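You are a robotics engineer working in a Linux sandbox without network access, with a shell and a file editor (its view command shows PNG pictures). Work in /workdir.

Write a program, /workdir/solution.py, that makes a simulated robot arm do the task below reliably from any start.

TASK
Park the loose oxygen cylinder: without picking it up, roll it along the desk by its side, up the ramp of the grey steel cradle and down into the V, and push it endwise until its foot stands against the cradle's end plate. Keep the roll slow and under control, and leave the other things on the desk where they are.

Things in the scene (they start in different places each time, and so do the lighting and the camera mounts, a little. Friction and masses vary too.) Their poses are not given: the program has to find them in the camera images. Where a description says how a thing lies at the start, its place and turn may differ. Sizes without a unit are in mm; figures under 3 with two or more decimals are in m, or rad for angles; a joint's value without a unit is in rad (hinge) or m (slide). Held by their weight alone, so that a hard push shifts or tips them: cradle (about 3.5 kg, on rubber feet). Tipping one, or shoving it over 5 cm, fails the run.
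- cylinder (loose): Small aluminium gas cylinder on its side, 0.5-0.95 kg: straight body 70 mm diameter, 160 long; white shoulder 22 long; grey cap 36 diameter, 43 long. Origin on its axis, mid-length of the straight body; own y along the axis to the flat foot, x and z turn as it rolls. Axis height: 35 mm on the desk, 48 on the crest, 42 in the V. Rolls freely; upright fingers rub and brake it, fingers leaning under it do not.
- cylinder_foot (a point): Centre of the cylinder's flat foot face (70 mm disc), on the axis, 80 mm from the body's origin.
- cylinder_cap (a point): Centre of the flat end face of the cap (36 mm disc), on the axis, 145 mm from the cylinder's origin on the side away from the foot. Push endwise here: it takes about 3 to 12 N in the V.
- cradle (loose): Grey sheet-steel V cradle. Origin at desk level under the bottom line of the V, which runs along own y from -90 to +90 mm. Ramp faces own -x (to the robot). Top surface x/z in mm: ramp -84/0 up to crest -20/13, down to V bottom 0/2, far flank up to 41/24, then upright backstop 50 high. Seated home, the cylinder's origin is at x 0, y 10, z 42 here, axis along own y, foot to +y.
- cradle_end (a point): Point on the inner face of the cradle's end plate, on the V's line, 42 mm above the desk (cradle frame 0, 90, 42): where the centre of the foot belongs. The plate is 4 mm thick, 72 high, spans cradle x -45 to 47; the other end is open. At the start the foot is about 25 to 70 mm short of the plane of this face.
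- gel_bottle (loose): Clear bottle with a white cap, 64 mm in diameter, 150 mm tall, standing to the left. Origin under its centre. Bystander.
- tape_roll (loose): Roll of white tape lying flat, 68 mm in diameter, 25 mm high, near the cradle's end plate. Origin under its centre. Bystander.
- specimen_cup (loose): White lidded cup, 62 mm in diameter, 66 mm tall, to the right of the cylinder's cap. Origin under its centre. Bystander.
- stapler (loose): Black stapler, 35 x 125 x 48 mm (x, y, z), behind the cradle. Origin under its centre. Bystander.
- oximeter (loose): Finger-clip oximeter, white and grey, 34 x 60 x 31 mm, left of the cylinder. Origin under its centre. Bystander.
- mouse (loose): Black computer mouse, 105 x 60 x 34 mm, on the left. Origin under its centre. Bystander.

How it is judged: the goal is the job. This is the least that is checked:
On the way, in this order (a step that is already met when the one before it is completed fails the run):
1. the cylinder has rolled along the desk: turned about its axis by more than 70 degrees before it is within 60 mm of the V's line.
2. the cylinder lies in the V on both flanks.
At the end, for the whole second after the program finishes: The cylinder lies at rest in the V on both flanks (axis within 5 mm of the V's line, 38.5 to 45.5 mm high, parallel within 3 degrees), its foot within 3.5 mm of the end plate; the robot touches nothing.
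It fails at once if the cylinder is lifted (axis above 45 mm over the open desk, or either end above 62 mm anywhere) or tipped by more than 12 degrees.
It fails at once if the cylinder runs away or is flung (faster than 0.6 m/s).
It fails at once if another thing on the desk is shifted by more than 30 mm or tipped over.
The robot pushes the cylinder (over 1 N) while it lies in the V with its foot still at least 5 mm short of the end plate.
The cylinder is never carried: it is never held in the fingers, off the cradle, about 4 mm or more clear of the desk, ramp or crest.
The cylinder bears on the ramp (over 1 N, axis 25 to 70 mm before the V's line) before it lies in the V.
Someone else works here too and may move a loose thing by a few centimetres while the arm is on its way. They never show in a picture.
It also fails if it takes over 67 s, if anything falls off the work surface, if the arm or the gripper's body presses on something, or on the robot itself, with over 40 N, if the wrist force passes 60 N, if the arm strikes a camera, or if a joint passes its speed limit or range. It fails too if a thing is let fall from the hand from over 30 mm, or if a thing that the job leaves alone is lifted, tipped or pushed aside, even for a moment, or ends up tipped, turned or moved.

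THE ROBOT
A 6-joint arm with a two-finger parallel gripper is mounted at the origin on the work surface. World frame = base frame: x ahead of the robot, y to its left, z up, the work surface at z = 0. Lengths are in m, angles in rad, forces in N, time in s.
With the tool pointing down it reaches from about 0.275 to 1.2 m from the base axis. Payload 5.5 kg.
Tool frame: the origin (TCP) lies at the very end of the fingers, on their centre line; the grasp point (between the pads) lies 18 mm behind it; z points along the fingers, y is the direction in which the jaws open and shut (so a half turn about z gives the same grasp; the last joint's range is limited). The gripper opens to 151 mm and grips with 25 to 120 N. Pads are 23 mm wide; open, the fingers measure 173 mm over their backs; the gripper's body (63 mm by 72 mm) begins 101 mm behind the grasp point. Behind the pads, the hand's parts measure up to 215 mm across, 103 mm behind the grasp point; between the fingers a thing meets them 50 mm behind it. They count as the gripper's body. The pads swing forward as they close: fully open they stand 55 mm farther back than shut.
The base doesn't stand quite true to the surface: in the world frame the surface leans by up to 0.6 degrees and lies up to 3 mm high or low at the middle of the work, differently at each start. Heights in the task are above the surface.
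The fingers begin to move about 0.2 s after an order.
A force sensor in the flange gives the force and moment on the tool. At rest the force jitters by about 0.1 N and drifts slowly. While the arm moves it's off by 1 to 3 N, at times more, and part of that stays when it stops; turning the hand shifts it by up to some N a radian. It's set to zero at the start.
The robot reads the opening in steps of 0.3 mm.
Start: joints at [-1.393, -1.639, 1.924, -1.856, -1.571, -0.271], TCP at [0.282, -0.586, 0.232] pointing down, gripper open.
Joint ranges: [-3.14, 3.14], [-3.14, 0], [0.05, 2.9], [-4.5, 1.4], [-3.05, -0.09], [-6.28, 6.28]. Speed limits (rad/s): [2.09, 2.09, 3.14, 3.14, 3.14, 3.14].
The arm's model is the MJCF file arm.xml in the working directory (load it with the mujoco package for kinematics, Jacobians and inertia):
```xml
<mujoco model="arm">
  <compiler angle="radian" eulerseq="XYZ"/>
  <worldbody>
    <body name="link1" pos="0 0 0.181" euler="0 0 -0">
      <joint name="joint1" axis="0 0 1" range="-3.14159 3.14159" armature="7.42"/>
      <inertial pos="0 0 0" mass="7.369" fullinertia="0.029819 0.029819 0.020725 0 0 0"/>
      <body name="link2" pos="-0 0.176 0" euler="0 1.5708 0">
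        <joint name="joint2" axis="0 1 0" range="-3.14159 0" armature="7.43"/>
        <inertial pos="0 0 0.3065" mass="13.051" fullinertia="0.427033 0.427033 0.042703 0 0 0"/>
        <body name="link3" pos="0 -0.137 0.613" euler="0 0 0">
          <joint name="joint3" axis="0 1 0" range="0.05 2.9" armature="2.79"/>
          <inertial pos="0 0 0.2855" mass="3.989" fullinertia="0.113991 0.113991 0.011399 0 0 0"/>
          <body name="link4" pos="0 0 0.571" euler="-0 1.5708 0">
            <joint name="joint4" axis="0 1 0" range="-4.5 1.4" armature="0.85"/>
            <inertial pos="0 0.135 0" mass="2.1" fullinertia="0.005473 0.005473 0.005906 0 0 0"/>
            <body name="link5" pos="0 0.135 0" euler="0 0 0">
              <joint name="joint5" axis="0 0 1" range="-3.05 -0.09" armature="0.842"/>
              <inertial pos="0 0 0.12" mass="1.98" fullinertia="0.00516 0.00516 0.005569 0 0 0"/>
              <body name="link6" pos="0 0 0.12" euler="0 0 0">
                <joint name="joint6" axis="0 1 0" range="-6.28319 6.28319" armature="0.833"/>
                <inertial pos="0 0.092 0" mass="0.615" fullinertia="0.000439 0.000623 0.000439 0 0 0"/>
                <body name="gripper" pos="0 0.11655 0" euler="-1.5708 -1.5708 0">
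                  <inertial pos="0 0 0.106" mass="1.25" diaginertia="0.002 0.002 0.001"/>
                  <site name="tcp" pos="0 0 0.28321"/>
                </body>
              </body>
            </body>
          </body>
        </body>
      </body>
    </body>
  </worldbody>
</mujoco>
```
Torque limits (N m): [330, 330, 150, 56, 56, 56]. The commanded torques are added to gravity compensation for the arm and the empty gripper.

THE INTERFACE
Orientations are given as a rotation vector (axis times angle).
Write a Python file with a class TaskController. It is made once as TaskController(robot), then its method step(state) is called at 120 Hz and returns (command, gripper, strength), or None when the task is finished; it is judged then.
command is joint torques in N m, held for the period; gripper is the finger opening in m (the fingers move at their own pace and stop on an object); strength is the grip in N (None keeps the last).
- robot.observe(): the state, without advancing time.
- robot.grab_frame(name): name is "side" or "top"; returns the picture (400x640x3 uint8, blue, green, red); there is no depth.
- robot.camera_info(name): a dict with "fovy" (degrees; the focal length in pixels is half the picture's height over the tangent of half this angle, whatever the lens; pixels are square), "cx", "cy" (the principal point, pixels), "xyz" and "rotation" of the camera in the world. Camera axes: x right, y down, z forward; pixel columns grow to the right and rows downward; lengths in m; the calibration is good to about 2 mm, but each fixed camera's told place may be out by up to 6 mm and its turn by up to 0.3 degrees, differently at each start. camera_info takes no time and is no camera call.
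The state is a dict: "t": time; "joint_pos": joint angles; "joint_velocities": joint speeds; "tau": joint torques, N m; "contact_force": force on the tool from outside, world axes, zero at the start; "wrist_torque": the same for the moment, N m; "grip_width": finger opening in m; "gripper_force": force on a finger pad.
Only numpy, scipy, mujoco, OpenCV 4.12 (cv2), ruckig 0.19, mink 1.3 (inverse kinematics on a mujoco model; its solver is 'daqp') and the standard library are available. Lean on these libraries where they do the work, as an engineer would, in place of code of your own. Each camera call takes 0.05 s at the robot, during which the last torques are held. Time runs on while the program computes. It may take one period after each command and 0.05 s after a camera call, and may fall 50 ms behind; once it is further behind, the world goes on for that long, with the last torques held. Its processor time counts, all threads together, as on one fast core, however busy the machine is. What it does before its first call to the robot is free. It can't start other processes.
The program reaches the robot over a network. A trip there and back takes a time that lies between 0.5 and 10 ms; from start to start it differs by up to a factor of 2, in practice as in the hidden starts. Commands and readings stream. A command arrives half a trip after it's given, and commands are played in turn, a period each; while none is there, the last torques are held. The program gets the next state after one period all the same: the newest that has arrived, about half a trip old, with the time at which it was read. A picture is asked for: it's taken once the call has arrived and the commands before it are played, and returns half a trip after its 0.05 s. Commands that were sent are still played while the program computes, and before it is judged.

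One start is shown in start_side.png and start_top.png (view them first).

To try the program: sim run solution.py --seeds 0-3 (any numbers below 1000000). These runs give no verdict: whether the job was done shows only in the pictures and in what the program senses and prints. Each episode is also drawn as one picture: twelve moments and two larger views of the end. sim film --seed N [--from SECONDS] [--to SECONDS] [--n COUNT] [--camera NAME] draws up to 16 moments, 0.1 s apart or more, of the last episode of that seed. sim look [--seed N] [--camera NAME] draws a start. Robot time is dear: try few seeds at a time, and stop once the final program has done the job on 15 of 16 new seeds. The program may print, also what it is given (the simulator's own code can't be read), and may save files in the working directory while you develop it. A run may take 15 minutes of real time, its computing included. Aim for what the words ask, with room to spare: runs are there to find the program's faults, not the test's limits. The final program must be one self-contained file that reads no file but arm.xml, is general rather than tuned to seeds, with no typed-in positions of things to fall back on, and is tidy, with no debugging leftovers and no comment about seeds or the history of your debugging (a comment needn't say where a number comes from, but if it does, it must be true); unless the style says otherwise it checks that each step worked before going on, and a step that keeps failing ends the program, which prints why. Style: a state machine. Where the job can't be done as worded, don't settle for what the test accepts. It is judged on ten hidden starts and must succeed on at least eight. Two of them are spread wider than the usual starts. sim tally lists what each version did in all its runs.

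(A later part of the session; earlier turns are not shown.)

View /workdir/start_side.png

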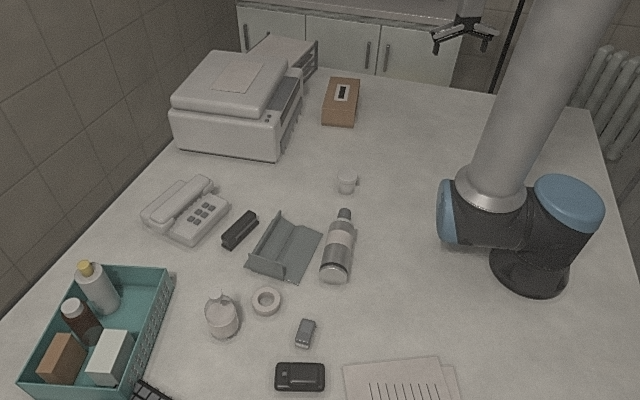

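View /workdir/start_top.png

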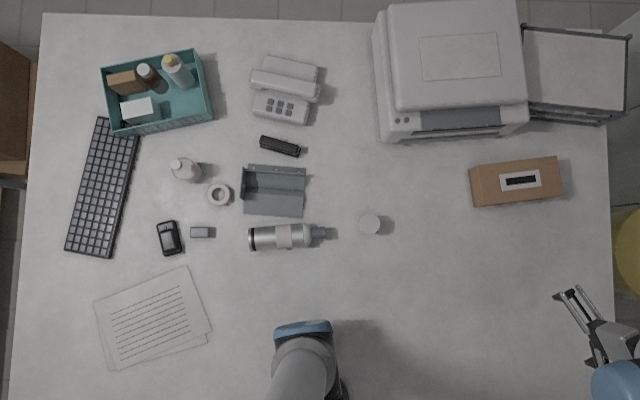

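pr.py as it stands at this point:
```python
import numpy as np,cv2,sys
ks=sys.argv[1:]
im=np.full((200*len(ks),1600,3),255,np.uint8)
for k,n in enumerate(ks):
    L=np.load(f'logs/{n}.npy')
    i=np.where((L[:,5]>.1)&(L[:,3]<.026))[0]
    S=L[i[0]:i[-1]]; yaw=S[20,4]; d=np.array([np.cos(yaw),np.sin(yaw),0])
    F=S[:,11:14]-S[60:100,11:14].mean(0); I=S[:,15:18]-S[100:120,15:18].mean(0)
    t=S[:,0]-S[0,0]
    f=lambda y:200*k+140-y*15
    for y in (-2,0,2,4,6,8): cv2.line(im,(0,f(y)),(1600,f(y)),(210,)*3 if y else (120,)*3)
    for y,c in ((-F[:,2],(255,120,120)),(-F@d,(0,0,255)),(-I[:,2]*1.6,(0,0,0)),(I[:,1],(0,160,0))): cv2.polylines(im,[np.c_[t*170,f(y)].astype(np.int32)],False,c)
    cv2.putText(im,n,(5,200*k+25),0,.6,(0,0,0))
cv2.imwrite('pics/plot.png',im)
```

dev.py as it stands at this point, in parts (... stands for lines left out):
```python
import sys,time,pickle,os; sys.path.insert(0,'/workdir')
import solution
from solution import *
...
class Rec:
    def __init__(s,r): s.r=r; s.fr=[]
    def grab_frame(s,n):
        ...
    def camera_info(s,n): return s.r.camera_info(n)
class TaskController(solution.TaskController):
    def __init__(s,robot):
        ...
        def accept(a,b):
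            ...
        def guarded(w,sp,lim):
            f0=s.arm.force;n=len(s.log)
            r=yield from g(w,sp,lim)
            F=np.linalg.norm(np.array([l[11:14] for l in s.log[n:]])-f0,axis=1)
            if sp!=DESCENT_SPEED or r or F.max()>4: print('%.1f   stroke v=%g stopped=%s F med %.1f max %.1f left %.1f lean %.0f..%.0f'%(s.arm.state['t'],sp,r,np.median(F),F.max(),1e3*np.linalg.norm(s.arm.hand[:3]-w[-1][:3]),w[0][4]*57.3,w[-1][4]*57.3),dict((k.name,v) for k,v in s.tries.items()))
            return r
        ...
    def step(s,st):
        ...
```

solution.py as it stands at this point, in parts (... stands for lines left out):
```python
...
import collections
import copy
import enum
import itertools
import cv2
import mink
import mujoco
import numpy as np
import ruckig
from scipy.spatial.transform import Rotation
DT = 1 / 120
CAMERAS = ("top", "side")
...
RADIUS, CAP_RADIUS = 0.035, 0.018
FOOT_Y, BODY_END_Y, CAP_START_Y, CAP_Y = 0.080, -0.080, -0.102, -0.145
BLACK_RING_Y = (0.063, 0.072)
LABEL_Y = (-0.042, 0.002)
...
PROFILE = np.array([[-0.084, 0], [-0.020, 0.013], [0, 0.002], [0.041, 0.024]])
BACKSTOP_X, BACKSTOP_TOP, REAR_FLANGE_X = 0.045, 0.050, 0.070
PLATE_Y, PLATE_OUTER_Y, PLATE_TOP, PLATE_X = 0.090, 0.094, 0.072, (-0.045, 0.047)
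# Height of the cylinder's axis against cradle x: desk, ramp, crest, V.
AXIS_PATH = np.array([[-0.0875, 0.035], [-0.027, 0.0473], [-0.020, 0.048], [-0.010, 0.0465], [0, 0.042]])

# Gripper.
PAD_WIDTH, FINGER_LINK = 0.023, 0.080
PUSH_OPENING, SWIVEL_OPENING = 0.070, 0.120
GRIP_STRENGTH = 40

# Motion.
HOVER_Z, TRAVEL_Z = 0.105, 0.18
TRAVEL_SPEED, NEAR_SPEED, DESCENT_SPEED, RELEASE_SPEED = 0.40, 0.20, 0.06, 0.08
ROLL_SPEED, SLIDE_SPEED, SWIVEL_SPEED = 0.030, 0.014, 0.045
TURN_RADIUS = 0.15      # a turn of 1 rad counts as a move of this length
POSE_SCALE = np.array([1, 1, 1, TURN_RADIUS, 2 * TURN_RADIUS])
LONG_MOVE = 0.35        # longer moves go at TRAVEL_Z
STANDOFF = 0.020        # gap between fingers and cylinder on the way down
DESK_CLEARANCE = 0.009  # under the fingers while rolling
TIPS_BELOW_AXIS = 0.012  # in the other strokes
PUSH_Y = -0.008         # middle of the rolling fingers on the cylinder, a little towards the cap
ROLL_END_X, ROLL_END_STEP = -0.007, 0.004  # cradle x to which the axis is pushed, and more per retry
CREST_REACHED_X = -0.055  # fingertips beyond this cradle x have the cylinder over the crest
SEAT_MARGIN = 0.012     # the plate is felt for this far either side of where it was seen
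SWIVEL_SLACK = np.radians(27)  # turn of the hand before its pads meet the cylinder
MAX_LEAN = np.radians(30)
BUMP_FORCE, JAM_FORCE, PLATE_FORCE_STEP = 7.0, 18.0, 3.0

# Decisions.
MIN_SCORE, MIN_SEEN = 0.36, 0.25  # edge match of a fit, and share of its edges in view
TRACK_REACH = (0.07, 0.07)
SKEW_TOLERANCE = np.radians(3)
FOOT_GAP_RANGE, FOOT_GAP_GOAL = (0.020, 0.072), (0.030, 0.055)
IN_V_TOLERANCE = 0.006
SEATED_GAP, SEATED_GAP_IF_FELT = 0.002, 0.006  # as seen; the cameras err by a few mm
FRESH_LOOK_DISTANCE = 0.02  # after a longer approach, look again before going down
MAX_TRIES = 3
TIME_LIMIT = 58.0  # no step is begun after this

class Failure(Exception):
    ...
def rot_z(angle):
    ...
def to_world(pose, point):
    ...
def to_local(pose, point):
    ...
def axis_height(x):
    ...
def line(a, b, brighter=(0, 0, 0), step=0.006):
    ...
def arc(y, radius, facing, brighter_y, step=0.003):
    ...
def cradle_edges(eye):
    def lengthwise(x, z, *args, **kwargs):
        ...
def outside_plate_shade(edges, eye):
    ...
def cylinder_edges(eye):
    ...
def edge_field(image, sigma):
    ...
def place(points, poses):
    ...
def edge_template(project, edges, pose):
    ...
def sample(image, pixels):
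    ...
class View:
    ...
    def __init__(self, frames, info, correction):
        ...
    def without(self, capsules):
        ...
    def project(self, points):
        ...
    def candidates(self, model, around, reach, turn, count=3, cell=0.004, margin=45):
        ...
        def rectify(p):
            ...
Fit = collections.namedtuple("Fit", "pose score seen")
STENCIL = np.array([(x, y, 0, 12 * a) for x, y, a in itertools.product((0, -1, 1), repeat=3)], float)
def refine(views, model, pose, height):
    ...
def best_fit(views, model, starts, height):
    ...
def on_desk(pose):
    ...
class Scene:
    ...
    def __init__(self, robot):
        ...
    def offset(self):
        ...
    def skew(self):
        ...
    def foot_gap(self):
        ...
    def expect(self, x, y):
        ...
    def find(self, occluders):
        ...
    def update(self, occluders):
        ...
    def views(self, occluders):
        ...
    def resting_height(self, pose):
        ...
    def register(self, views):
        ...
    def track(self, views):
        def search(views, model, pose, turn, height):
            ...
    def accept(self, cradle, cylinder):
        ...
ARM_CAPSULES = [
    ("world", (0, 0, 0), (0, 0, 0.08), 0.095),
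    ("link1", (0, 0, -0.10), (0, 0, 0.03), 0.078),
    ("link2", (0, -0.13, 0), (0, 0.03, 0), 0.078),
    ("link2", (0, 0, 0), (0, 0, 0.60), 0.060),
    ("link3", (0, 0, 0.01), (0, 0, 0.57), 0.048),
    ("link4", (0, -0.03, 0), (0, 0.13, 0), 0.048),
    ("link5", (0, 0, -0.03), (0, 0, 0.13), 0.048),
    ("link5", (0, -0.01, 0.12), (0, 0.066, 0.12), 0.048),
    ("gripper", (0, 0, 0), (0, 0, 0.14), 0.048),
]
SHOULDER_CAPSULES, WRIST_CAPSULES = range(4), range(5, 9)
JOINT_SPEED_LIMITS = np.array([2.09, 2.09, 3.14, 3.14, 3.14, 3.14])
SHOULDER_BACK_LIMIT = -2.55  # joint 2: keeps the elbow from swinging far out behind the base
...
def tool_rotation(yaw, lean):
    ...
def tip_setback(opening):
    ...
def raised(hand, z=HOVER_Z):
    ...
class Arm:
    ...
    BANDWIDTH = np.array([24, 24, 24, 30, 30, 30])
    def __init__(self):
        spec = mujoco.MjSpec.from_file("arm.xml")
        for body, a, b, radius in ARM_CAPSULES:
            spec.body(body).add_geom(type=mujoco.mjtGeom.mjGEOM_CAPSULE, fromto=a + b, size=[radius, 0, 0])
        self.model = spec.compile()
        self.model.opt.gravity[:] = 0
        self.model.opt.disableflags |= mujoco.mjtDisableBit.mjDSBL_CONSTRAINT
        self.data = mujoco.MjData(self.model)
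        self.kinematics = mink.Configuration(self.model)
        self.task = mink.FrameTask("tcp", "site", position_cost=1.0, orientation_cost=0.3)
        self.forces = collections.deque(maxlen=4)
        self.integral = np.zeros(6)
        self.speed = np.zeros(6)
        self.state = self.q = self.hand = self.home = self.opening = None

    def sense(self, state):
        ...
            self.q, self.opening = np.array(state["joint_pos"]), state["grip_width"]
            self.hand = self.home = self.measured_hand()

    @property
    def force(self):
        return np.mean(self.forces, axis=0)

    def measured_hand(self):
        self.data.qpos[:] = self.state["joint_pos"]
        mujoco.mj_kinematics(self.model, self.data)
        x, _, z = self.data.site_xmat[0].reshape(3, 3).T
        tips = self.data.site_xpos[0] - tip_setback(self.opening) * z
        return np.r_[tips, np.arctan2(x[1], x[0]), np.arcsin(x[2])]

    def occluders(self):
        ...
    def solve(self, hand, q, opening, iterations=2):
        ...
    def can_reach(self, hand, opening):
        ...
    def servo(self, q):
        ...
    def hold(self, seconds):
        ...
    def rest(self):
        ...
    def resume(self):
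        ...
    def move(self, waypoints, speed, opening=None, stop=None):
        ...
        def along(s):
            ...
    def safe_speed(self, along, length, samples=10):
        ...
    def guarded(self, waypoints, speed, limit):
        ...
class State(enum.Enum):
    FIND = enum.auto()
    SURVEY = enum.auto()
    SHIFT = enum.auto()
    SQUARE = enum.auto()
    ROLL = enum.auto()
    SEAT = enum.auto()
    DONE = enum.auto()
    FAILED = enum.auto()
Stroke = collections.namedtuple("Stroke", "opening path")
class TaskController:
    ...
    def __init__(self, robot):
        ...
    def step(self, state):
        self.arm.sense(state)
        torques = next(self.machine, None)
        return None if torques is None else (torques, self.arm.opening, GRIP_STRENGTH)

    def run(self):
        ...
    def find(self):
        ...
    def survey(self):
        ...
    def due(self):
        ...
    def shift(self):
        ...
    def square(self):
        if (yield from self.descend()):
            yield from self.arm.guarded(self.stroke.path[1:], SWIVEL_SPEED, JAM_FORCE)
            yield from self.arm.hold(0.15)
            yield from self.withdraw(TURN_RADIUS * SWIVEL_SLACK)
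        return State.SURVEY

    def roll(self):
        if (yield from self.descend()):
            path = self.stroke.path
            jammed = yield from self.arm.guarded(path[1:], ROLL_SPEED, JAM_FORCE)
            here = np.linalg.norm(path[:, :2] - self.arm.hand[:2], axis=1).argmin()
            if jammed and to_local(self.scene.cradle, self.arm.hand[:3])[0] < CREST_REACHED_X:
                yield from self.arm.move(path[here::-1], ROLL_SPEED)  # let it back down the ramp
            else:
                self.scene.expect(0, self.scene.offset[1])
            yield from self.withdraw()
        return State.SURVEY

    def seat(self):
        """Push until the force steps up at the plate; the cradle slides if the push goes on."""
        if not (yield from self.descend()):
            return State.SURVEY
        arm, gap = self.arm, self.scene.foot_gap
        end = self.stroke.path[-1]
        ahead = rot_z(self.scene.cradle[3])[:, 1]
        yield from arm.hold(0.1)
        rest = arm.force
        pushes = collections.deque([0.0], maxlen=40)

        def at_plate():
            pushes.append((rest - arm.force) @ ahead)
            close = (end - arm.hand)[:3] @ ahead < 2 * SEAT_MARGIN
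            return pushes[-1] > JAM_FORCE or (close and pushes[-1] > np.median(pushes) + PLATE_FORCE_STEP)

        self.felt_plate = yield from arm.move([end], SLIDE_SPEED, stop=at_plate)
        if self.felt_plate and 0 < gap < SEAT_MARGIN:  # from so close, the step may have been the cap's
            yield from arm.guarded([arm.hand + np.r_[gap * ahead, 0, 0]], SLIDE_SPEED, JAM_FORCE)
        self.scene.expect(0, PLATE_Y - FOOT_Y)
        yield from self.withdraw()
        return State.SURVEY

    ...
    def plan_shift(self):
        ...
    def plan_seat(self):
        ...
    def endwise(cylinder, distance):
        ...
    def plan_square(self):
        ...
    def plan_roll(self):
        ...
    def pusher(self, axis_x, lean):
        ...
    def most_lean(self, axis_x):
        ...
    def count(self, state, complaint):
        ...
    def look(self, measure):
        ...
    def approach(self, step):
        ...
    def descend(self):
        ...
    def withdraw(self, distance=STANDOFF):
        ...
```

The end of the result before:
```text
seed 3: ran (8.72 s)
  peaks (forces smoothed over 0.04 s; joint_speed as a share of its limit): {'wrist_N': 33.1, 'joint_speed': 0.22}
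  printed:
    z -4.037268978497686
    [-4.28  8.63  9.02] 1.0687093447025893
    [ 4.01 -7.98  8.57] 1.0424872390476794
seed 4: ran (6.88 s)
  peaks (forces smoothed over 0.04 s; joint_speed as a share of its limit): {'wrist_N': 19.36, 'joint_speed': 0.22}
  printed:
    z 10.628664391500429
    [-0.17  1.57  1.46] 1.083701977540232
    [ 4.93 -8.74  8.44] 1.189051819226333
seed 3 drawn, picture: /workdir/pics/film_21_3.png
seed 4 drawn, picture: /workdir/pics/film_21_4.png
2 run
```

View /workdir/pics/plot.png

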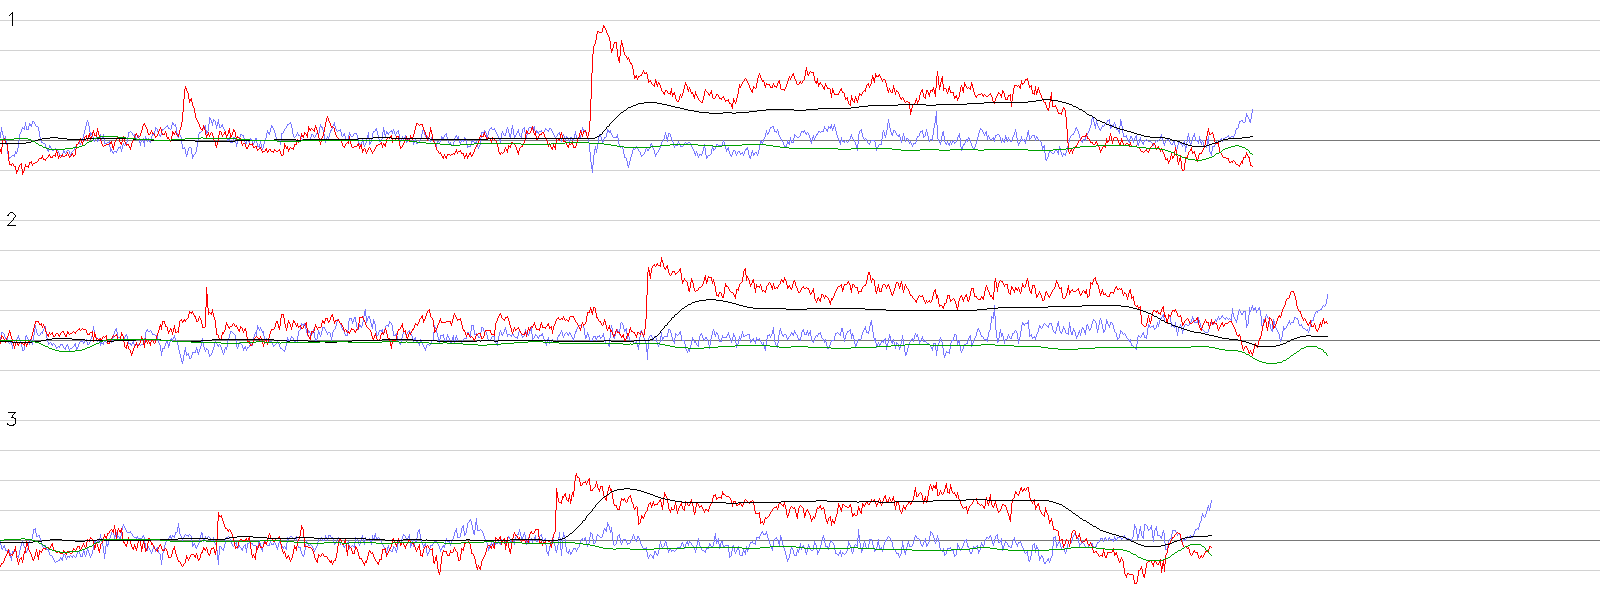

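```bash
cd /workdir; cat > t3.py <<'E'
import sys; sys.path.insert(0,'/workdir')
import solution
from solution import *
np.set_printoptions(precision=2,suppress=True,linewidth=200)
def tr(yaw,lean):
    c,s=np.cos(lean),np.sin(lean)
    return rot_z(yaw)@np.array([[1,0,0],[0,c,-s],[0,s,c]])@np.diag([1,-1,-1.])
solution.tool_rotation=tr
class TaskController:
    def __init__(s,robot): s.arm=Arm(); s.g=s.run(); s.r=robot
    def run(s):
        a=s.arm
        h=a.hand.copy();h[:3]=(.40,-.40,.02);h[4]=.45
        yield from a.move([raised(h)],.3,opening=0)
        yield from a.hold(.5)
        yield from a.move([h],.1)
        yield from a.hold(.3); f0=a.force
        yield from a.guarded([h-(0,0,.025,0,0)],.008,3)
        print('z',a.hand[2]*1e3)
        h=a.hand.copy()
        for sg in (1,-1):
            F=[]
            for k in range(130):
                f=a.force-f0; F.append(f)
                h[2]+=np.clip((f[2]-8)*4e-6,-5e-5,5e-5); h[:2]+=sg*.02*DT*min(1,k/10,(130-k)/10)*np.array([np.cos(h[3]),np.sin(h[3])])
                yield a.servo(a.solve(h,a.q,0))
            F=np.mean(F[50:115],0); print(F,np.hypot(*F[:2])/F[2])
        # show the hand to the side camera
        h=np.array([.38,.42,.52,np.pi/2-1.57,0])
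        yield from a.move([raised(a.hand,.3)],.3,opening=.07)
        yield from a.move([[.5,0,.45,0,0],[.36,.40,.50,-1.57,0]],.4)
        yield from a.rest()
        cv2.imwrite('/workdir/pics/hand.png',cv2.resize(cv2.convertScaleAbs(s.r.grab_frame('side'),alpha=1.7),None,fx=2.5,fy=2.5,interpolation=cv2.INTER_CUBIC))
    def step(s,st):
        s.arm.sense(st); u=next(s.g,None)
        return None if u is None else (u,s.arm.opening,40)
E
sed -i 's/\[.36,.40,.50,-1.57,0\]/[.42,.33,.42,-1.57,0]/' t3.py; sim run t3.py --seeds 3-3
```

View /workdir/pics/hand.png

```text
seed 3: ran (15.03 s)
  peaks (forces smoothed over 0.04 s; joint_speed as a share of its limit): {'wrist_N': 22.67, 'joint_speed': 0.53}
  printed:
    z -1.6373553477326692
    [-4.32  7.25  7.88] 1.0713094577012356
    [ 3.26 -8.12  9.01] 0.9719950926108467
seed 3 drawn, picture: /workdir/pics/film_22_3.png
1 run
```

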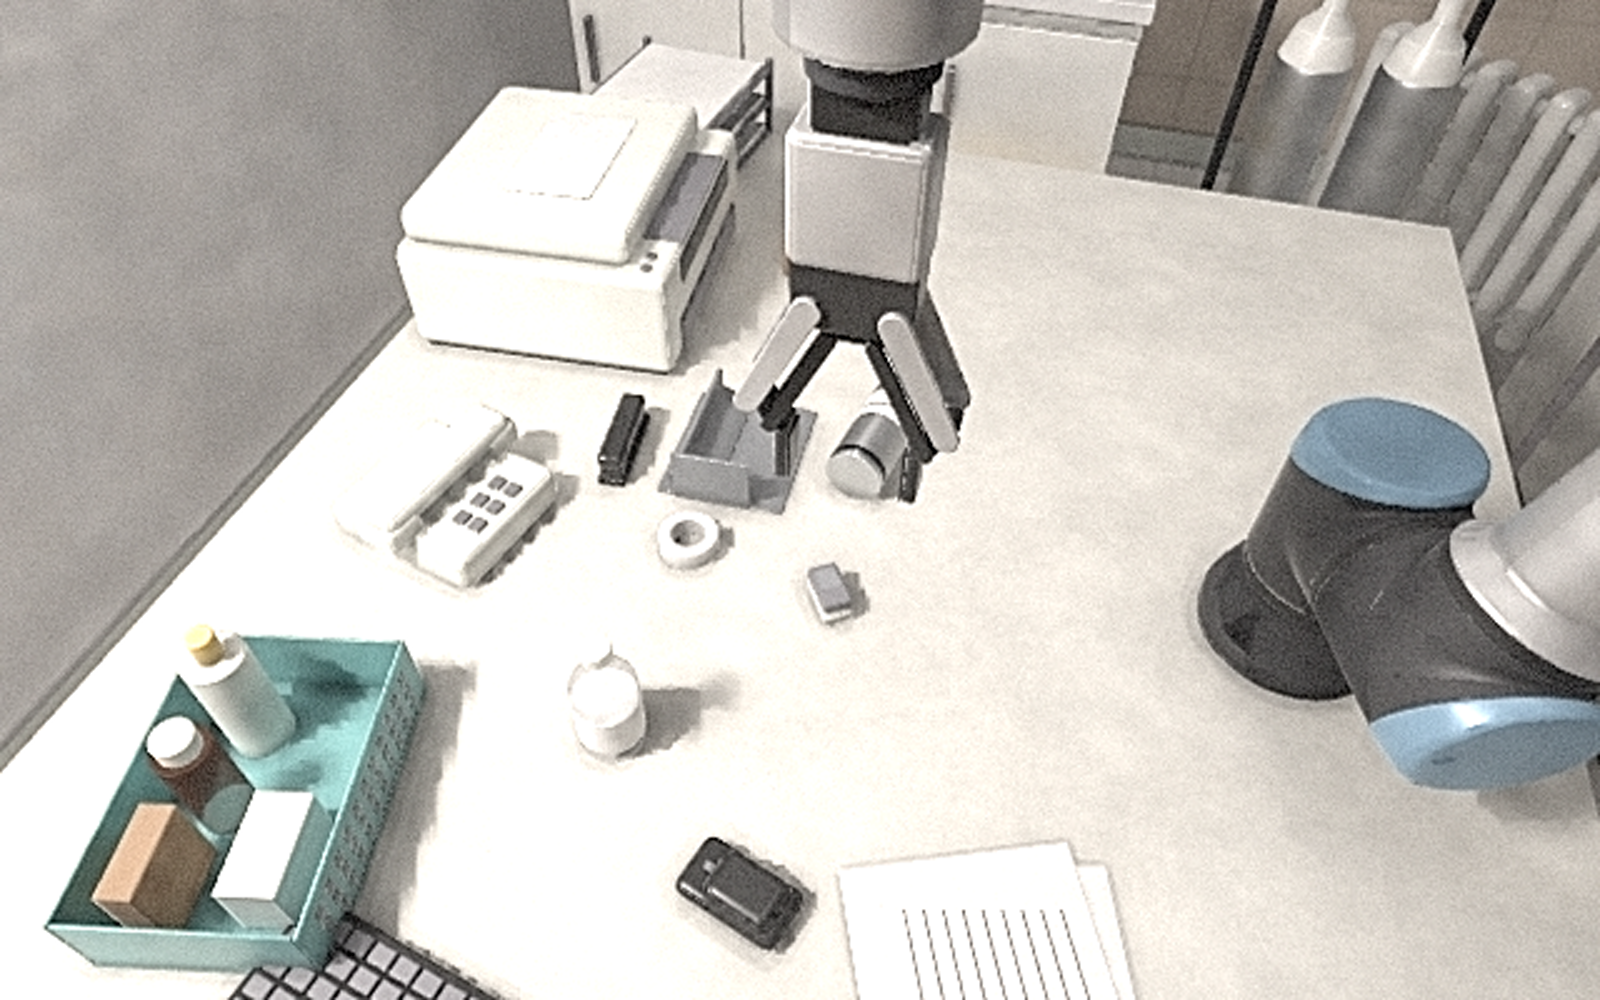

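```bash
cd /workdir; python - <<'E'
import numpy as np
L=np.load('logs/1.npy');w=L[:,14];v=np.gradient(w,L[:,0])
i=np.where(abs(v)>.01)[0]
for seg in np.split(i,np.where(np.diff(i)>10)[0]+1): print(L[seg[0],0],L[seg[-1],0]-L[seg[0],0],w[seg[0]],w[seg[-1]],np.round(w[seg[::6]]*1e3))
E
```

```text
1.1583 0.2749999999999999 0.150876 0.119988 [151. 146. 141. 134. 127. 121.]
11.2833 0.34169999999999945 0.119988 0.070092 [120. 114. 106.  98.  90.  82.  74.]
24.4 0.4750000000000014 0.070092 0.0 [70. 64. 56. 48. 40. 32. 24. 16.  8.  1.]
```

```bash
cd /workdir; cp solution.py v_skid.py; python - <<'E'
s=open('solution.py').read()
def rep(a,b):
    global s
    assert s.count(a)==1,a
    s=s.replace(a,b)
def between(a,b,new):
    global s
    i=s.index(a);j=s.index(b,i)
    s=s[:i]+new+s[j:]
between("    def roll(self):","    def seat(self):",'''    def roll(self):
        """Roll over the desk, then up the ramp with the jaws wiping.

        The pads grip better than the ramp, so under load they would hold the cylinder and
        skid it. Working the jaws slides the two pads along its axis in opposite directions:
        these forces cancel, and little friction is left to brake the roll.
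        """
        if not (yield from self.descend()):
            return State.SURVEY
        arm, path = self.arm, self.stroke.path

        def cradle_x(hand):
            return to_local(self.scene.cradle, hand[:3])[..., 0]

        toe = max(1, np.count_nonzero(cradle_x_of(path) < TOE_REACHED_X))
        jammed = yield from arm.guarded(path[:toe], ROLL_SPEED, JAM_FORCE)
        if not jammed:
            arm.wiping = True
            jammed = yield from arm.guarded(path[toe:], CLIMB_SPEED, JAM_FORCE)
            arm.wiping = False
        if jammed and cradle_x_of(arm.hand) < CREST_REACHED_X:
            behind = path[cradle_x_of(path) <= cradle_x_of(arm.hand) + 0.001]
            yield from arm.move(behind[::-1], ROLL_SPEED)  # let it back down the ramp
        else:
            self.scene.expect(0, self.scene.offset[1])
        yield from self.withdraw()
        return State.SURVEY

'''.replace('''        def cradle_x(hand):
            return to_local(self.scene.cradle, hand[:3])[..., 0]
''','''        def cradle_x(hands):
            return to_local(self.scene.cradle, hands[..., :3])[..., 0]
''').replace("cradle_x_of","cradle_x"))
rep("PUSH_OPENING, SWIVEL_OPENING = 0.070, 0.120\n","PUSH_OPENING, SWIVEL_OPENING = 0.052, 0.120\nWIPE_STROKE, WIPE_TIME = 0.032, 0.2  # extra opening, and the time the jaws take for it\n")
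rep("ROLL_SPEED, SLIDE_SPEED, SWIVEL_SPEED = 0.030, 0.014, 0.045","ROLL_SPEED, CLIMB_SPEED, SLIDE_SPEED, SWIVEL_SPEED = 0.030, 0.020, 0.014, 0.045")
rep("CREST_REACHED_X = -0.055  # fingertips beyond this cradle x have the cylinder over the crest","TOE_REACHED_X, CREST_REACHED_X = -0.135, -0.055  # cradle x of the fingertips before and after the climb")
rep("        self.state = self.q =","        self.wiping = False\n        self.state = self.q =")
rep('''    def measured_hand(self):''','''    @property
    def jaw_order(self):
        wide = self.wiping and int(self.state["t"] / WIPE_TIME) % 2
        return self.opening + WIPE_STROKE * wide

    def measured_hand(self):''')
rep("(torques, self.arm.opening, GRIP","(torques, self.arm.jaw_order, GRIP")
open('solution.py','w').write(s)
E
sed -i 's/(I\[:,1\],(0,160,0))/((S[:,14]-.052)*60-3,(0,160,0))/; s/t\*170/t*140/' pr.py
sim run dev.py --seeds 3-4; python pr.py 1 3 6 7
```

View /workdir/pics/plot.png

```text
seed 3: ran (39.6 s, 2.15 s of it while the program computed)
  peaks (forces smoothed over 0.04 s; joint_speed as a share of its limit): {'wrist_N': 7.08, 'joint_speed': 0.49}
  printed:
    0.2 look True cr [649.8 -82.4   2.6] cy [ 480.6 -124.8   -9.4] sc 0.55/1.00 0.62/1.00 x -170.9 gap 46.4 skew -12.0
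    3.7 look True cr [650.2 -82.8   2.6] cy [ 480.6 -124.4   -9.1] sc 0.55/0.97 0.68/0.60 x -171.3 gap 45.6 skew -11.7
    8.5   stroke v=0.045 stopped=False F med 1.0 max 2.5 left 0.0 lean 0..0 {'FIND': 1, 'SQUARE': 1}
    10.7 look True cr [650.2 -82.4   2.9] cy [ 481.2 -124.4    2.2] sc 0.56/0.97 0.66/0.63 x -170.9 gap 43.5 skew -0.7
    13.6 look True cr [649.8 -82.4   2.6] cy [ 481.6 -124.8    2.2] sc 0.56/1.00 0.61/0.99 x -169.9 gap 44.7 skew -0.4
    19.3   stroke v=0.03 stopped=False F med 1.0 max 7.6 left 0.0 lean 30..30 {'FIND': 1, 'SQUARE': 1, 'ROLL': 1}
    24.3   stroke v=0.02 stopped=False F med 5.7 max 8.1 left 0.0 lean 30..30 {'FIND': 1, 'SQUARE': 1, 'ROLL': 1}
    25.7 look True cr [650.8 -81.    2.2] cy [ 654.4 -121.7    2.5] sc 0.63/0.52 0.64/0.96 x 2.0 gap 50.8 skew 0.3
    28.6 look True cr [650.8 -82.    2.2] cy [ 654.4 -121.7    2.5] sc 0.62/0.63 0.64/1.00 x 2.1 gap 49.8 skew 0.3
    37.6 look True cr [651.2 -80.4   2.1] cy [652.  -71.6   2.7] sc 0.67/0.56 0.63/0.96 x 1.2 gap 1.2 skew 0.6
    The cylinder lies in the V with its foot against the end plate.
    log 7
seed 4: ran (39.16 s, 1.92 s of it while the program computed)
  peaks (forces smoothed over 0.04 s; joint_speed as a share of its limit): {'wrist_N': 6.33, 'joint_speed': 0.47}
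  printed:
    0.2 look True cr [630.4 -19.8 -12.5] cy [468.4 -27.  -23.3] sc 0.49/1.00 0.56/1.00 x -156.5 gap 53.6 skew -10.8
    4.0 look True cr [630.4 -19.8 -12.7] cy [468.8 -26.  -23.2] sc 0.53/0.95 0.61/0.59 x -156.3 gap 52.8 skew -10.5
    8.8   stroke v=0.045 stopped=False F med 1.4 max 3.9 left 0.0 lean 0..0 {'FIND': 1, 'SQUARE': 1}
    10.9 look True cr [630.8 -19.8 -12.7] cy [466.8 -25.6 -13.1] sc 0.51/0.92 0.58/0.57 x -158.7 gap 51.6 skew -0.5
    13.4 look True cr [630.2 -20.8 -12.9] cy [466.8 -26.2 -13.1] sc 0.52/1.00 0.55/0.90 x -158.0 gap 51.8 skew -0.2
    18.8   stroke v=0.03 stopped=False F med 1.0 max 3.7 left 0.0 lean 22..26 {'FIND': 1, 'SQUARE': 1, 'ROLL': 1}
    23.9   stroke v=0.02 stopped=False F med 1.4 max 5.0 left 0.0 lean 26..30 {'FIND': 1, 'SQUARE': 1, 'ROLL': 1}
    25.3 look True cr [629.6 -18.8 -13.2] cy [621.8 -63.2 -12.2] sc 0.59/0.53 0.59/0.88 x 2.6 gap 55.0 skew 1.0
    28.0 look True cr [630.6 -17.8 -11.7] cy [621.8 -63.2 -11.9] sc 0.54/0.64 0.57/1.00 x 0.6 gap 56.2 skew -0.3
    37.2 look True cr [630.6 -17.8 -11.4] cy [632.6 -11.  -11.7] sc 0.57/0.56 0.56/0.97 x 0.6 gap 2.9 skew -0.3
    The cylinder lies in the V with its foot against the end plate.
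    log 6
seed 3 drawn, picture: /workdir/pics/film_24_3.png
seed 4 drawn, picture: /workdir/pics/film_24_4.png
2 run
```

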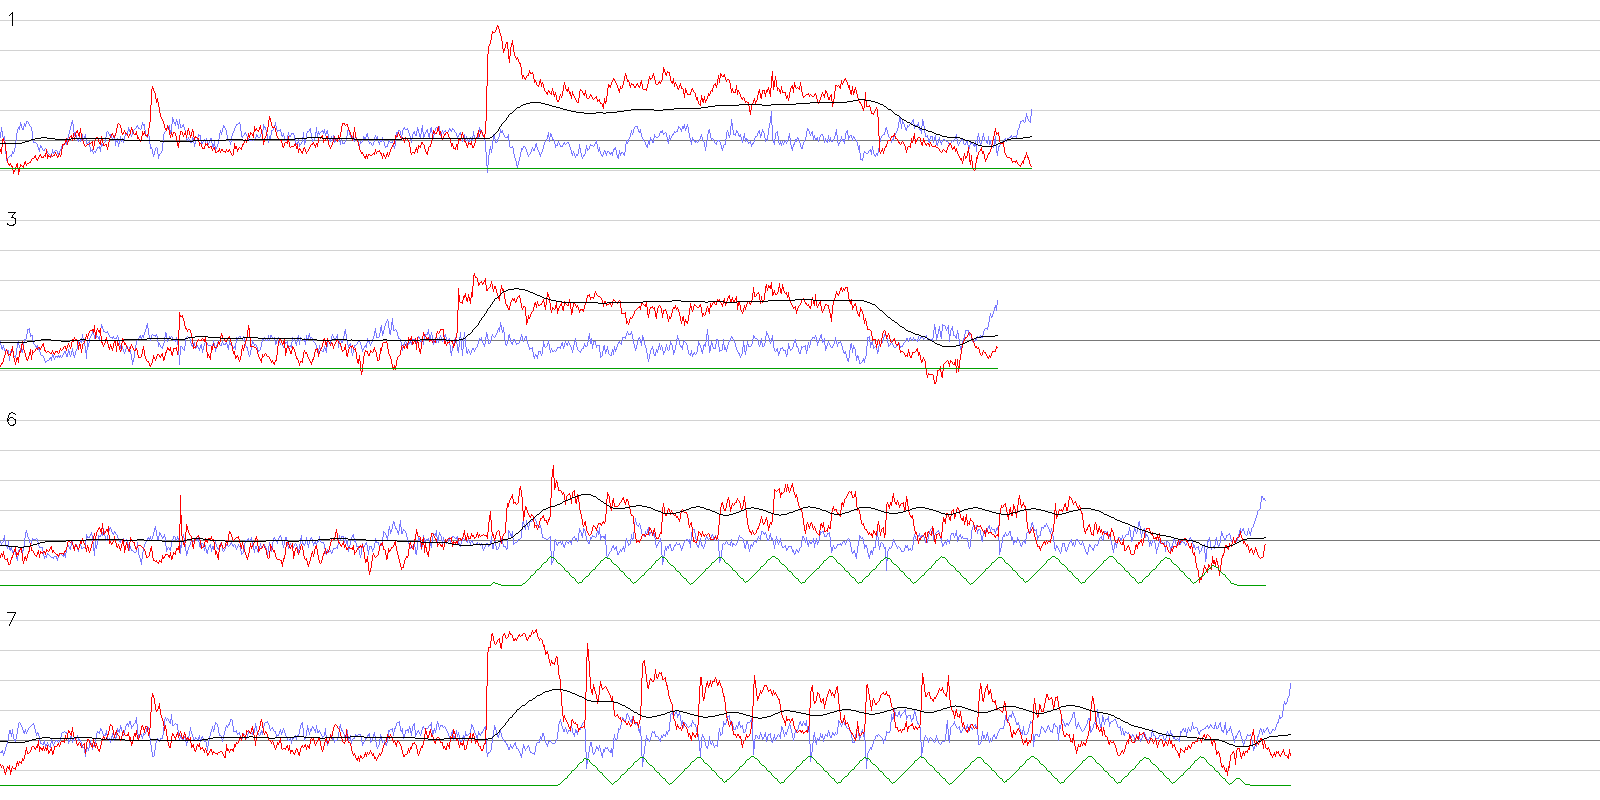

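```bash
cd /workdir; sed -i 's/PUSH_OPENING, SWIVEL_OPENING = 0.052/PUSH_OPENING, SWIVEL_OPENING = 0.034/; s/0.030, 0.020, 0.014, 0.045/0.030, 0.015, 0.014, 0.045/; s/= -0.135, -0.055/= -0.145, -0.055/' solution.py
sed -i 's/-.052)/-.034)/; s/t\*140/t*120/' pr.py
sim run dev.py --seeds 3-4; python pr.py 1 3 8 9
```

View /workdir/pics/plot.png

```text
seed 3: ran (41.51 s, 2.04 s of it while the program computed)
  peaks (forces smoothed over 0.04 s; joint_speed as a share of its limit): {'wrist_N': 6.69, 'joint_speed': 0.49}
  printed:
    0.2 look True cr [649.8 -82.4   2.6] cy [ 480.6 -124.8   -9.4] sc 0.55/1.00 0.62/1.00 x -170.9 gap 46.4 skew -12.0
    4.0 look True cr [650.2 -82.8   2.6] cy [ 480.6 -124.4   -9.1] sc 0.55/0.97 0.68/0.60 x -171.3 gap 45.6 skew -11.7
    8.7   stroke v=0.045 stopped=False F med 1.0 max 2.4 left 0.0 lean 0..0 {'FIND': 1, 'SQUARE': 1}
    10.9 look True cr [650.2 -82.4   2.9] cy [ 481.2 -124.4    2.2] sc 0.56/0.97 0.66/0.63 x -170.9 gap 43.5 skew -0.7
    13.7 look True cr [650.2 -82.4   2.6] cy [ 481.6 -124.8    2.3] sc 0.56/1.00 0.63/0.99 x -170.3 gap 44.7 skew -0.3
    19.2   stroke v=0.03 stopped=False F med 0.9 max 5.0 left 0.0 lean 30..30 {'FIND': 1, 'SQUARE': 1, 'ROLL': 1}
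    26.2   stroke v=0.015 stopped=False F med 1.6 max 7.8 left 0.0 lean 30..30 {'FIND': 1, 'SQUARE': 1, 'ROLL': 1}
    27.7 look True cr [650.8 -81.4   2.6] cy [ 654.4 -124.5    2.3] sc 0.62/0.55 0.64/0.97 x 1.6 gap 53.2 skew -0.3
    30.3 look True cr [650.8 -81.8   2.6] cy [ 654.4 -124.5    2.3] sc 0.61/0.64 0.64/1.00 x 1.7 gap 52.8 skew -0.3
    39.5 look True cr [650.8 -80.4   2.1] cy [652.4 -71.4   2.7] sc 0.68/0.56 0.62/0.96 x 1.9 gap 1.1 skew 0.5
    The cylinder lies in the V with its foot against the end plate.
    log 9
seed 4: ran (40.81 s, 1.93 s of it while the program computed)
  peaks (forces smoothed over 0.04 s; joint_speed as a share of its limit): {'wrist_N': 5.02, 'joint_speed': 0.47}
  printed:
    0.2 look True cr [630.4 -19.8 -12.5] cy [468.4 -27.  -23.3] sc 0.49/1.00 0.56/1.00 x -156.5 gap 53.6 skew -10.8
    4.0 look True cr [630.4 -19.8 -12.7] cy [468.8 -26.  -23.2] sc 0.53/0.95 0.61/0.59 x -156.3 gap 52.8 skew -10.5
    8.8   stroke v=0.045 stopped=False F med 1.4 max 3.9 left 0.0 lean 0..0 {'FIND': 1, 'SQUARE': 1}
    10.9 look True cr [630.8 -19.8 -12.7] cy [466.8 -25.6 -13.1] sc 0.51/0.92 0.58/0.57 x -158.7 gap 51.6 skew -0.5
    13.4 look True cr [630.4 -20.8 -12.9] cy [466.8 -26.2 -13.1] sc 0.52/1.00 0.54/0.91 x -158.2 gap 51.9 skew -0.2
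    18.6   stroke v=0.03 stopped=False F med 1.1 max 3.6 left 0.0 lean 22..25 {'FIND': 1, 'SQUARE': 1, 'ROLL': 1}
    25.8   stroke v=0.015 stopped=False F med 1.5 max 5.3 left 0.0 lean 26..30 {'FIND': 1, 'SQUARE': 1, 'ROLL': 1}
    27.2 look True cr [630.  -18.4 -12.9] cy [622.4 -61.  -12. ] sc 0.58/0.54 0.59/0.90 x 2.2 gap 53.2 skew 0.9
    29.9 look True cr [630.  -18.  -12.1] cy [622.4 -61.  -12. ] sc 0.54/0.63 0.56/1.00 x 1.6 gap 53.6 skew 0.0
    38.9 look True cr [630.6 -18.  -11.4] cy [632.5 -11.2 -11.6] sc 0.57/0.58 0.56/0.96 x 0.5 gap 3.0 skew -0.2
    The cylinder lies in the V with its foot against the end plate.
    log 8
seed 3 drawn, picture: /workdir/pics/film_26_3.png
seed 4 drawn, picture: /workdir/pics/film_26_4.png
2 run
```

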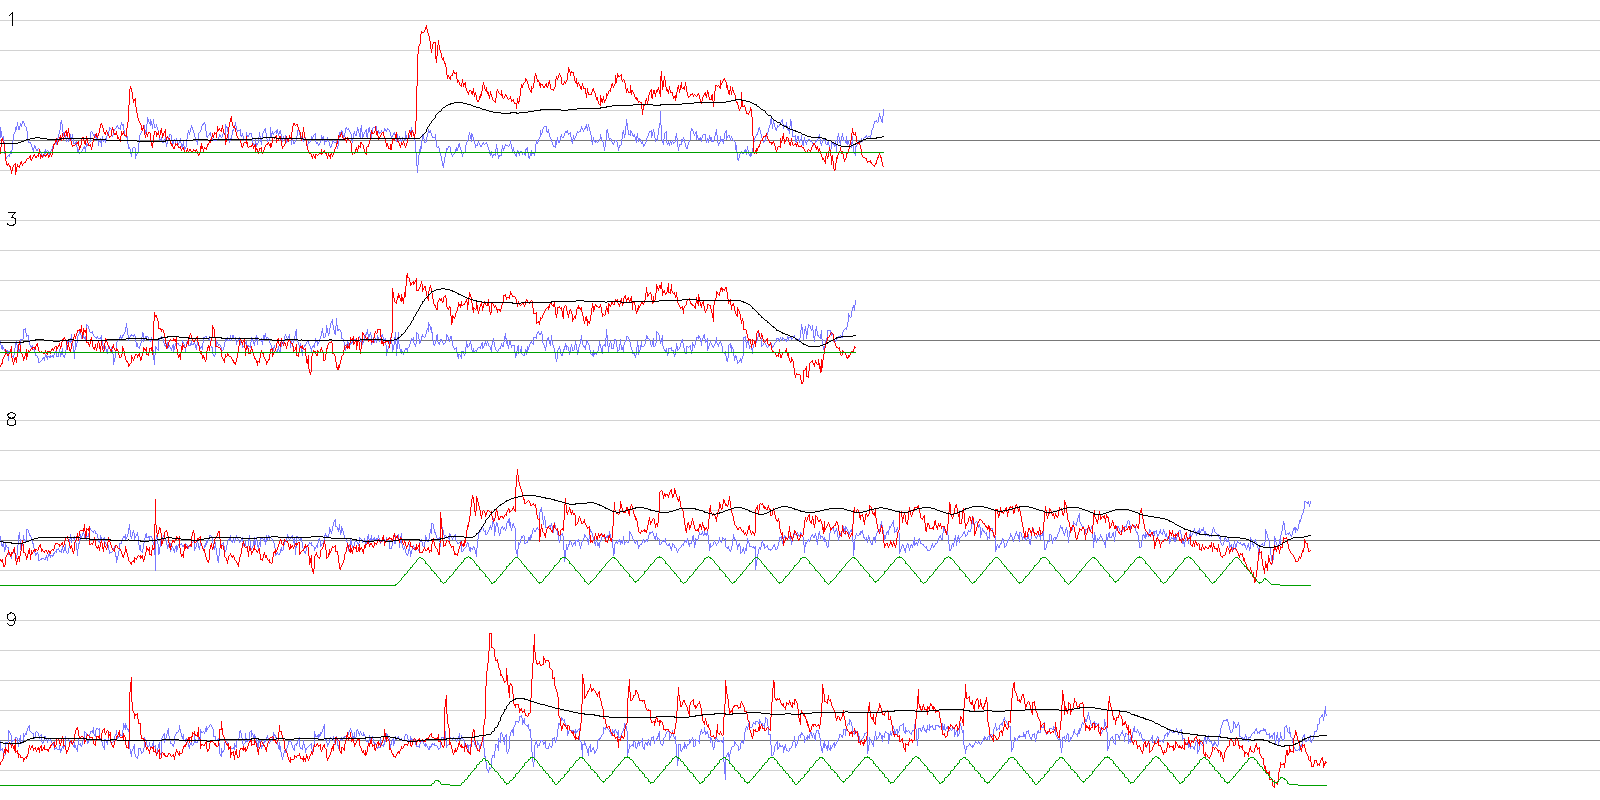

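```bash
cd /workdir; sed -i 's/PUSH_Y = -0.008 /PUSH_Y = -0.003 /; s/(0.020, 0.072)/(0.020, 0.068)/' solution.py
sed -i "s/,dict((k.name,v) for k,v in s.tries.items()))/)/" dev.py; sim run dev.py --seeds 20-27
```

```text
seed 20: ran (42.63 s, 1.88 s of it while the program computed)
  peaks (forces smoothed over 0.04 s; joint_speed as a share of its limit): {'wrist_N': 4.48, 'joint_speed': 0.5}
  printed:
    0.2 look True cr [633.  -99.6   0.4] cy [ 469.1 -151.5   17.4] sc 0.57/1.00 0.55/1.00 x -164.2 gap 64.2 skew 17.0
    3.6 look True cr [633.  -98.6   0.8] cy [ 469.5 -151.1   17.7] sc 0.61/0.94 0.57/0.66 x -164.2 gap 63.6 skew 16.9
    8.7   stroke v=0.045 stopped=False F med 3.1 max 6.0 left 0.0 lean 0..0
    10.9 look True cr [633.  -98.6   0.7] cy [ 472.9 -150.1    1.7] sc 0.62/0.96 0.58/0.65 x -160.6 gap 59.7 skew 1.0
    14.3 look True cr [633.  -97.6   0.4] cy [ 472.9 -150.5    1.3] sc 0.55/1.00 0.54/0.98 x -160.4 gap 61.8 skew 0.9
    19.5   stroke v=0.03 stopped=False F med 1.3 max 3.2 left 0.0 lean 30..30
    26.7   stroke v=0.015 stopped=False F med 1.1 max 4.7 left 0.0 lean 30..30
    28.1 look True cr [631.  -97.6  -0.6] cy [ 633.3 -148.4    1. ] sc 0.61/0.58 0.54/0.96 x 2.9 gap 60.8 skew 1.6
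    30.8 look True cr [632.4 -93.6   1.3] cy [ 632.9 -148.4    1. ] sc 0.50/0.66 0.52/1.00 x -0.7 gap 64.8 skew -0.3
    40.7 look True cr [632.  -93.8   1.5] cy [632.2 -88.    0.7] sc 0.55/0.57 0.55/1.00 x 0.3 gap 4.2 skew -0.7
    The cylinder lies in the V with its foot against the end plate.
    log 11
seed 21: ran (41.62 s, 1.97 s of it while the program computed)
  peaks (forces smoothed over 0.04 s; joint_speed as a share of its limit): {'wrist_N': 6.11, 'joint_speed': 0.5}
  printed:
    0.2 look True cr [581.2 135.2   1.7] cy [421.2  83.    6.3] sc 0.59/1.00 0.55/1.00 x -161.5 gap 57.8 skew 4.7
    4.2 look True cr [581.6 134.8   1.7] cy [420.8  83.4   6.3] sc 0.59/0.97 0.57/0.55 x -162.3 gap 57.0 skew 4.7
    8.6   stroke v=0.045 stopped=False F med 1.1 max 2.1 left 0.0 lean 0..0
    10.8 look True cr [581.6 134.8   1.7] cy [421.8  83.4   1.9] sc 0.59/0.96 0.61/0.54 x -161.3 gap 56.7 skew 0.3
    13.8 look True cr [581.6 134.8   1.7] cy [421.8  83.    1.9] sc 0.59/1.00 0.55/1.00 x -161.3 gap 57.1 skew 0.3
    19.1   stroke v=0.03 stopped=False F med 1.0 max 3.3 left 0.0 lean 18..23
    26.7   stroke v=0.015 stopped=False F med 1.8 max 7.0 left 0.0 lean 24..30
    28.1 look True cr [582.  134.8   1.7] cy [585.   89.7   1.4] sc 0.61/0.54 0.63/0.96 x 1.7 gap 55.2 skew -0.3
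    30.8 look True cr [582.  134.2   1.9] cy [584.6  89.7   1.6] sc 0.62/0.64 0.62/0.92 x 1.1 gap 54.6 skew -0.3
    39.7 look True cr [582.4 135.6   1.9] cy [583.3 144.2   1.6] sc 0.71/0.52 0.63/0.90 x 1.2 gap 1.4 skew -0.3
    The cylinder lies in the V with its foot against the end plate.
    log 12
seed 22: stopped at 2.69 s: the force at the wrist passed 60 N (2.69 s, 0.59 s of it while the program computed)
  peaks (forces smoothed over 0.04 s; joint_speed as a share of its limit): {'wrist_N': 61.15, 'joint_speed': 0.38}
  printed:
    0.2 look True cr [ 627.  -104.6    4.6] cy [ 469.  -131.4   15.9] sc 0.55/1.00 0.61/1.00 x -159.6 gap 25.7 skew 11.3
seed 23: ran (39.12 s, 1.88 s of it while the program computed)
  peaks (forces smoothed over 0.04 s; joint_speed as a share of its limit): {'wrist_N': 6.98, 'joint_speed': 0.46}
  printed:
    0.2 look True cr [671.  -1. -11.] cy [515.2   6.8 -20.7] sc 0.57/1.00 0.57/1.00 x -154.4 gap 33.3 skew -9.7
    4.1 look True cr [671.4  -0.6 -11.2] cy [515.2   7.2 -20.7] sc 0.55/0.87 0.60/0.49 x -154.7 gap 33.7 skew -9.5
    8.8   stroke v=0.045 stopped=False F med 1.8 max 4.9 left 0.0 lean 0..0
    11.0 look True cr [671.4  -0.6 -11.2] cy [515.6   6.8 -11.6] sc 0.55/0.86 0.60/0.50 x -154.2 gap 32.9 skew -0.4
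    13.2 look True cr [671.  -1. -11.] cy [516.    6.4 -11.3] sc 0.57/1.00 0.57/0.91 x -153.5 gap 32.4 skew -0.3
    18.3   stroke v=0.03 stopped=False F med 0.8 max 3.9 left 0.0 lean 26..28
    25.3   stroke v=0.015 stopped=False F med 2.0 max 9.7 left 0.0 lean 28..30
    26.7 look True cr [672.4   0.8 -10.5] cy [668.7 -24.6 -11.1] sc 0.59/0.50 0.65/0.89 x 1.0 gap 35.7 skew -0.6
    29.3 look True cr [671.8  -1.8 -11.2] cy [668.7 -24.6 -11.1] sc 0.60/0.60 0.66/0.95 x 1.4 gap 33.0 skew 0.1
    37.2 look True cr [672.4   0.8 -10.8] cy [674.7   6.  -11.1] sc 0.64/0.57 0.67/0.92 x 1.3 gap 4.4 skew -0.3
    The cylinder lies in the V with its foot against the end plate.
    log 10
seed 24: ran (39.85 s, 1.87 s of it while the program computed)
  peaks (forces smoothed over 0.04 s; joint_speed as a share of its limit): {'wrist_N': 7.15, 'joint_speed': 0.49}
  printed:
    0.2 look True cr [583.2 -41.6  -0.4] cy [427.1 -72.9 -14. ] sc 0.53/1.00 0.63/1.00 x -155.8 gap 44.6 skew -13.5
    3.7 look True cr [584.6 -41.6  -0.4] cy [427.1 -72.9 -13.7] sc 0.54/0.96 0.72/0.59 x -157.2 gap 44.5 skew -13.3
    8.6   stroke v=0.045 stopped=False F med 1.1 max 2.7 left 0.0 lean 0..0
    10.8 look True cr [585.  -41.6  -0. ] cy [426.5 -72.5  -0.7] sc 0.53/0.94 0.70/0.62 x -158.4 gap 40.9 skew -0.7
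    13.3 look True cr [583.  -41.6  -0.3] cy [426.9 -72.5  -0.6] sc 0.54/1.00 0.60/0.98 x -155.9 gap 41.7 skew -0.3
    18.6   stroke v=0.03 stopped=False F med 1.0 max 5.1 left 0.0 lean 18..23
    26.0   stroke v=0.015 stopped=False F med 2.2 max 8.0 left 0.0 lean 24..30
    27.4 look True cr [585.4 -40.6  -0. ] cy [586.2 -68.7   0.3] sc 0.65/0.51 0.63/0.97 x 0.9 gap 38.1 skew 0.3
    30.2 look True cr [585. -41.  -0.] cy [586.2 -68.7   0.3] sc 0.64/0.61 0.63/1.00 x 1.3 gap 37.7 skew 0.3
    37.9 look True cr [585.  -40.2   0.2] cy [586.4 -32.    0.4] sc 0.67/0.56 0.62/1.00 x 1.4 gap 1.8 skew 0.1
    The cylinder lies in the V with its foot against the end plate.
    log 13
seed 25: ran (42.21 s, 2.02 s of it while the program computed)
  peaks (forces smoothed over 0.04 s; joint_speed as a share of its limit): {'wrist_N': 6.52, 'joint_speed': 0.49}
  printed:
    0.2 look True cr [649.6  -4.6  -3.7] cy [474.5 -43.3   6.2] sc 0.51/1.00 0.54/1.00 x -172.2 gap 61.1 skew 9.9
    3.9 look True cr [650.   -4.6  -3.7] cy [474.5 -42.7   6.2] sc 0.51/0.96 0.58/0.57 x -172.7 gap 60.5 skew 9.9
    8.6   stroke v=0.045 stopped=False F med 0.8 max 2.1 left 0.0 lean 0..0
    10.8 look True cr [650.   -4.6  -3.7] cy [471.5 -42.7  -3.3] sc 0.51/0.95 0.61/0.53 x -175.7 gap 59.5 skew 0.4
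    13.9 look True cr [649.6  -4.6  -3.8] cy [471.5 -43.3  -3.3] sc 0.51/1.00 0.54/0.96 x -175.1 gap 60.5 skew 0.5
    19.6   stroke v=0.03 stopped=False F med 0.7 max 3.5 left 0.0 lean 22..26
    27.0   stroke v=0.015 stopped=False F med 1.5 max 5.6 left 0.0 lean 26..30
    28.4 look True cr [650.2  -3.   -3.8] cy [649.8 -52.6  -3.8] sc 0.45/0.57 0.60/0.96 x 2.9 gap 59.5 skew 0.1
    31.1 look True cr [650.2  -3.   -3.7] cy [649.8 -52.6  -3.8] sc 0.42/0.65 0.60/0.98 x 2.8 gap 59.5 skew -0.1
    40.2 look True cr [650.2  -3.6  -4. ] cy [652.8   2.   -3.4] sc 0.52/0.57 0.57/0.94 x 2.3 gap 4.3 skew 0.6
    The cylinder lies in the V with its foot against the end plate.
    log 16
seed 26: ran (39.3 s, 2.39 s of it while the program computed)
  peaks (forces smoothed over 0.04 s; joint_speed as a share of its limit): {'wrist_N': 5.08, 'joint_speed': 0.49}
  printed:
    0.2 look True cr [666.4 -32.    5.8] cy [519.5 -81.   -5.4] sc 0.60/1.00 0.56/1.00 x -151.1 gap 45.4 skew -11.2
    4.2 look True cr [666.4 -32.    5.8] cy [519.1 -81.4  -5.4] sc 0.60/0.93 0.61/0.61 x -151.5 gap 45.8 skew -11.2
    9.0   stroke v=0.045 stopped=False F med 0.9 max 2.0 left 0.0 lean 0..0
    11.2 look True cr [666.4 -31.6   5.8] cy [516.5 -80.4   5.6] sc 0.60/0.92 0.62/0.61 x -154.0 gap 43.4 skew -0.1
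    14.0 look True cr [665.8 -32.6   5.5] cy [516.9 -80.4   5.7] sc 0.63/1.00 0.54/0.99 x -152.8 gap 43.2 skew 0.1
    19.0   stroke v=0.03 stopped=False F med 1.4 max 4.4 left 0.0 lean 30..30
    25.9   stroke v=0.015 stopped=False F med 1.7 max 6.4 left 0.0 lean 30..30
    27.3 look True cr [665.8 -32.    4.8] cy [668.  -57.1   6.4] sc 0.63/0.51 0.62/0.97 x 0.1 gap 35.2 skew 1.5
    30.0 look True cr [665.8 -32.    5.2] cy [668.4 -57.1   6.5] sc 0.61/0.61 0.61/1.00 x 0.3 gap 35.2 skew 1.2
    37.4 look True cr [665.4 -31.    5.4] cy [664.5 -23.    6.5] sc 0.61/0.57 0.63/0.99 x -0.2 gap 2.0 skew 1.1
    The cylinder lies in the V with its foot against the end plate.
    log 14
seed 27: ran (39.02 s, 1.86 s of it while the program computed)
  peaks (forces smoothed over 0.04 s; joint_speed as a share of its limit): {'wrist_N': 5.08, 'joint_speed': 0.47}
  printed:
    0.2 look True cr [624.4  17.2  -5. ] cy [475.9   5.8 -15.3] sc 0.69/0.99 0.58/1.00 x -147.0 gap 35.6 skew -10.3
    4.0 look True cr [624.8  17.2  -5. ] cy [475.9   6.2 -15.5] sc 0.68/0.86 0.64/0.49 x -147.4 gap 35.2 skew -10.5
    8.8   stroke v=0.045 stopped=False F med 1.7 max 3.4 left 0.0 lean 0..0
    11.0 look True cr [624.4  17.6  -5.1] cy [474.9   6.6  -5.4] sc 0.68/0.86 0.66/0.51 x -147.9 gap 34.4 skew -0.3
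    13.4 look True cr [624.4  17.2  -5.1] cy [474.9   6.2  -5.3] sc 0.69/1.00 0.59/0.96 x -147.9 gap 34.3 skew -0.1
    18.1   stroke v=0.03 stopped=False F med 1.5 max 3.1 left 0.0 lean 22..25
    25.5   stroke v=0.015 stopped=False F med 1.8 max 5.7 left 0.0 lean 25..30
    26.9 look True cr [624.4  17.2  -4.9] cy [624.2  -5.7  -4.6] sc 0.68/0.51 0.62/0.94 x 1.8 gap 32.8 skew 0.3
    29.6 look True cr [624.4  17.2  -5. ] cy [624.2  -5.7  -5. ] sc 0.69/0.61 0.63/0.97 x 1.8 gap 32.8 skew 0.0
    37.1 look True cr [624.4  17.6  -5.1] cy [626.7  24.8  -5. ] sc 0.73/0.57 0.64/0.94 x 1.6 gap 2.7 skew 0.1
    The cylinder lies in the V with its foot against the end plate.
    log 15
seed 20 drawn, picture: /workdir/pics/film_34_20.png
seed 21 drawn, picture: /workdir/pics/film_34_21.png
seed 22 drawn, picture: /workdir/pics/film_34_22.png
seed 23 drawn, picture: /workdir/pics/film_34_23.png
seed 24 drawn, picture: /workdir/pics/film_34_24.png
seed 25 drawn, picture: /workdir/pics/film_34_25.png
seed 26 drawn, picture: /workdir/pics/film_34_26.png
seed 27 drawn, picture: /workdir/pics/film_34_27.png
8 run
```

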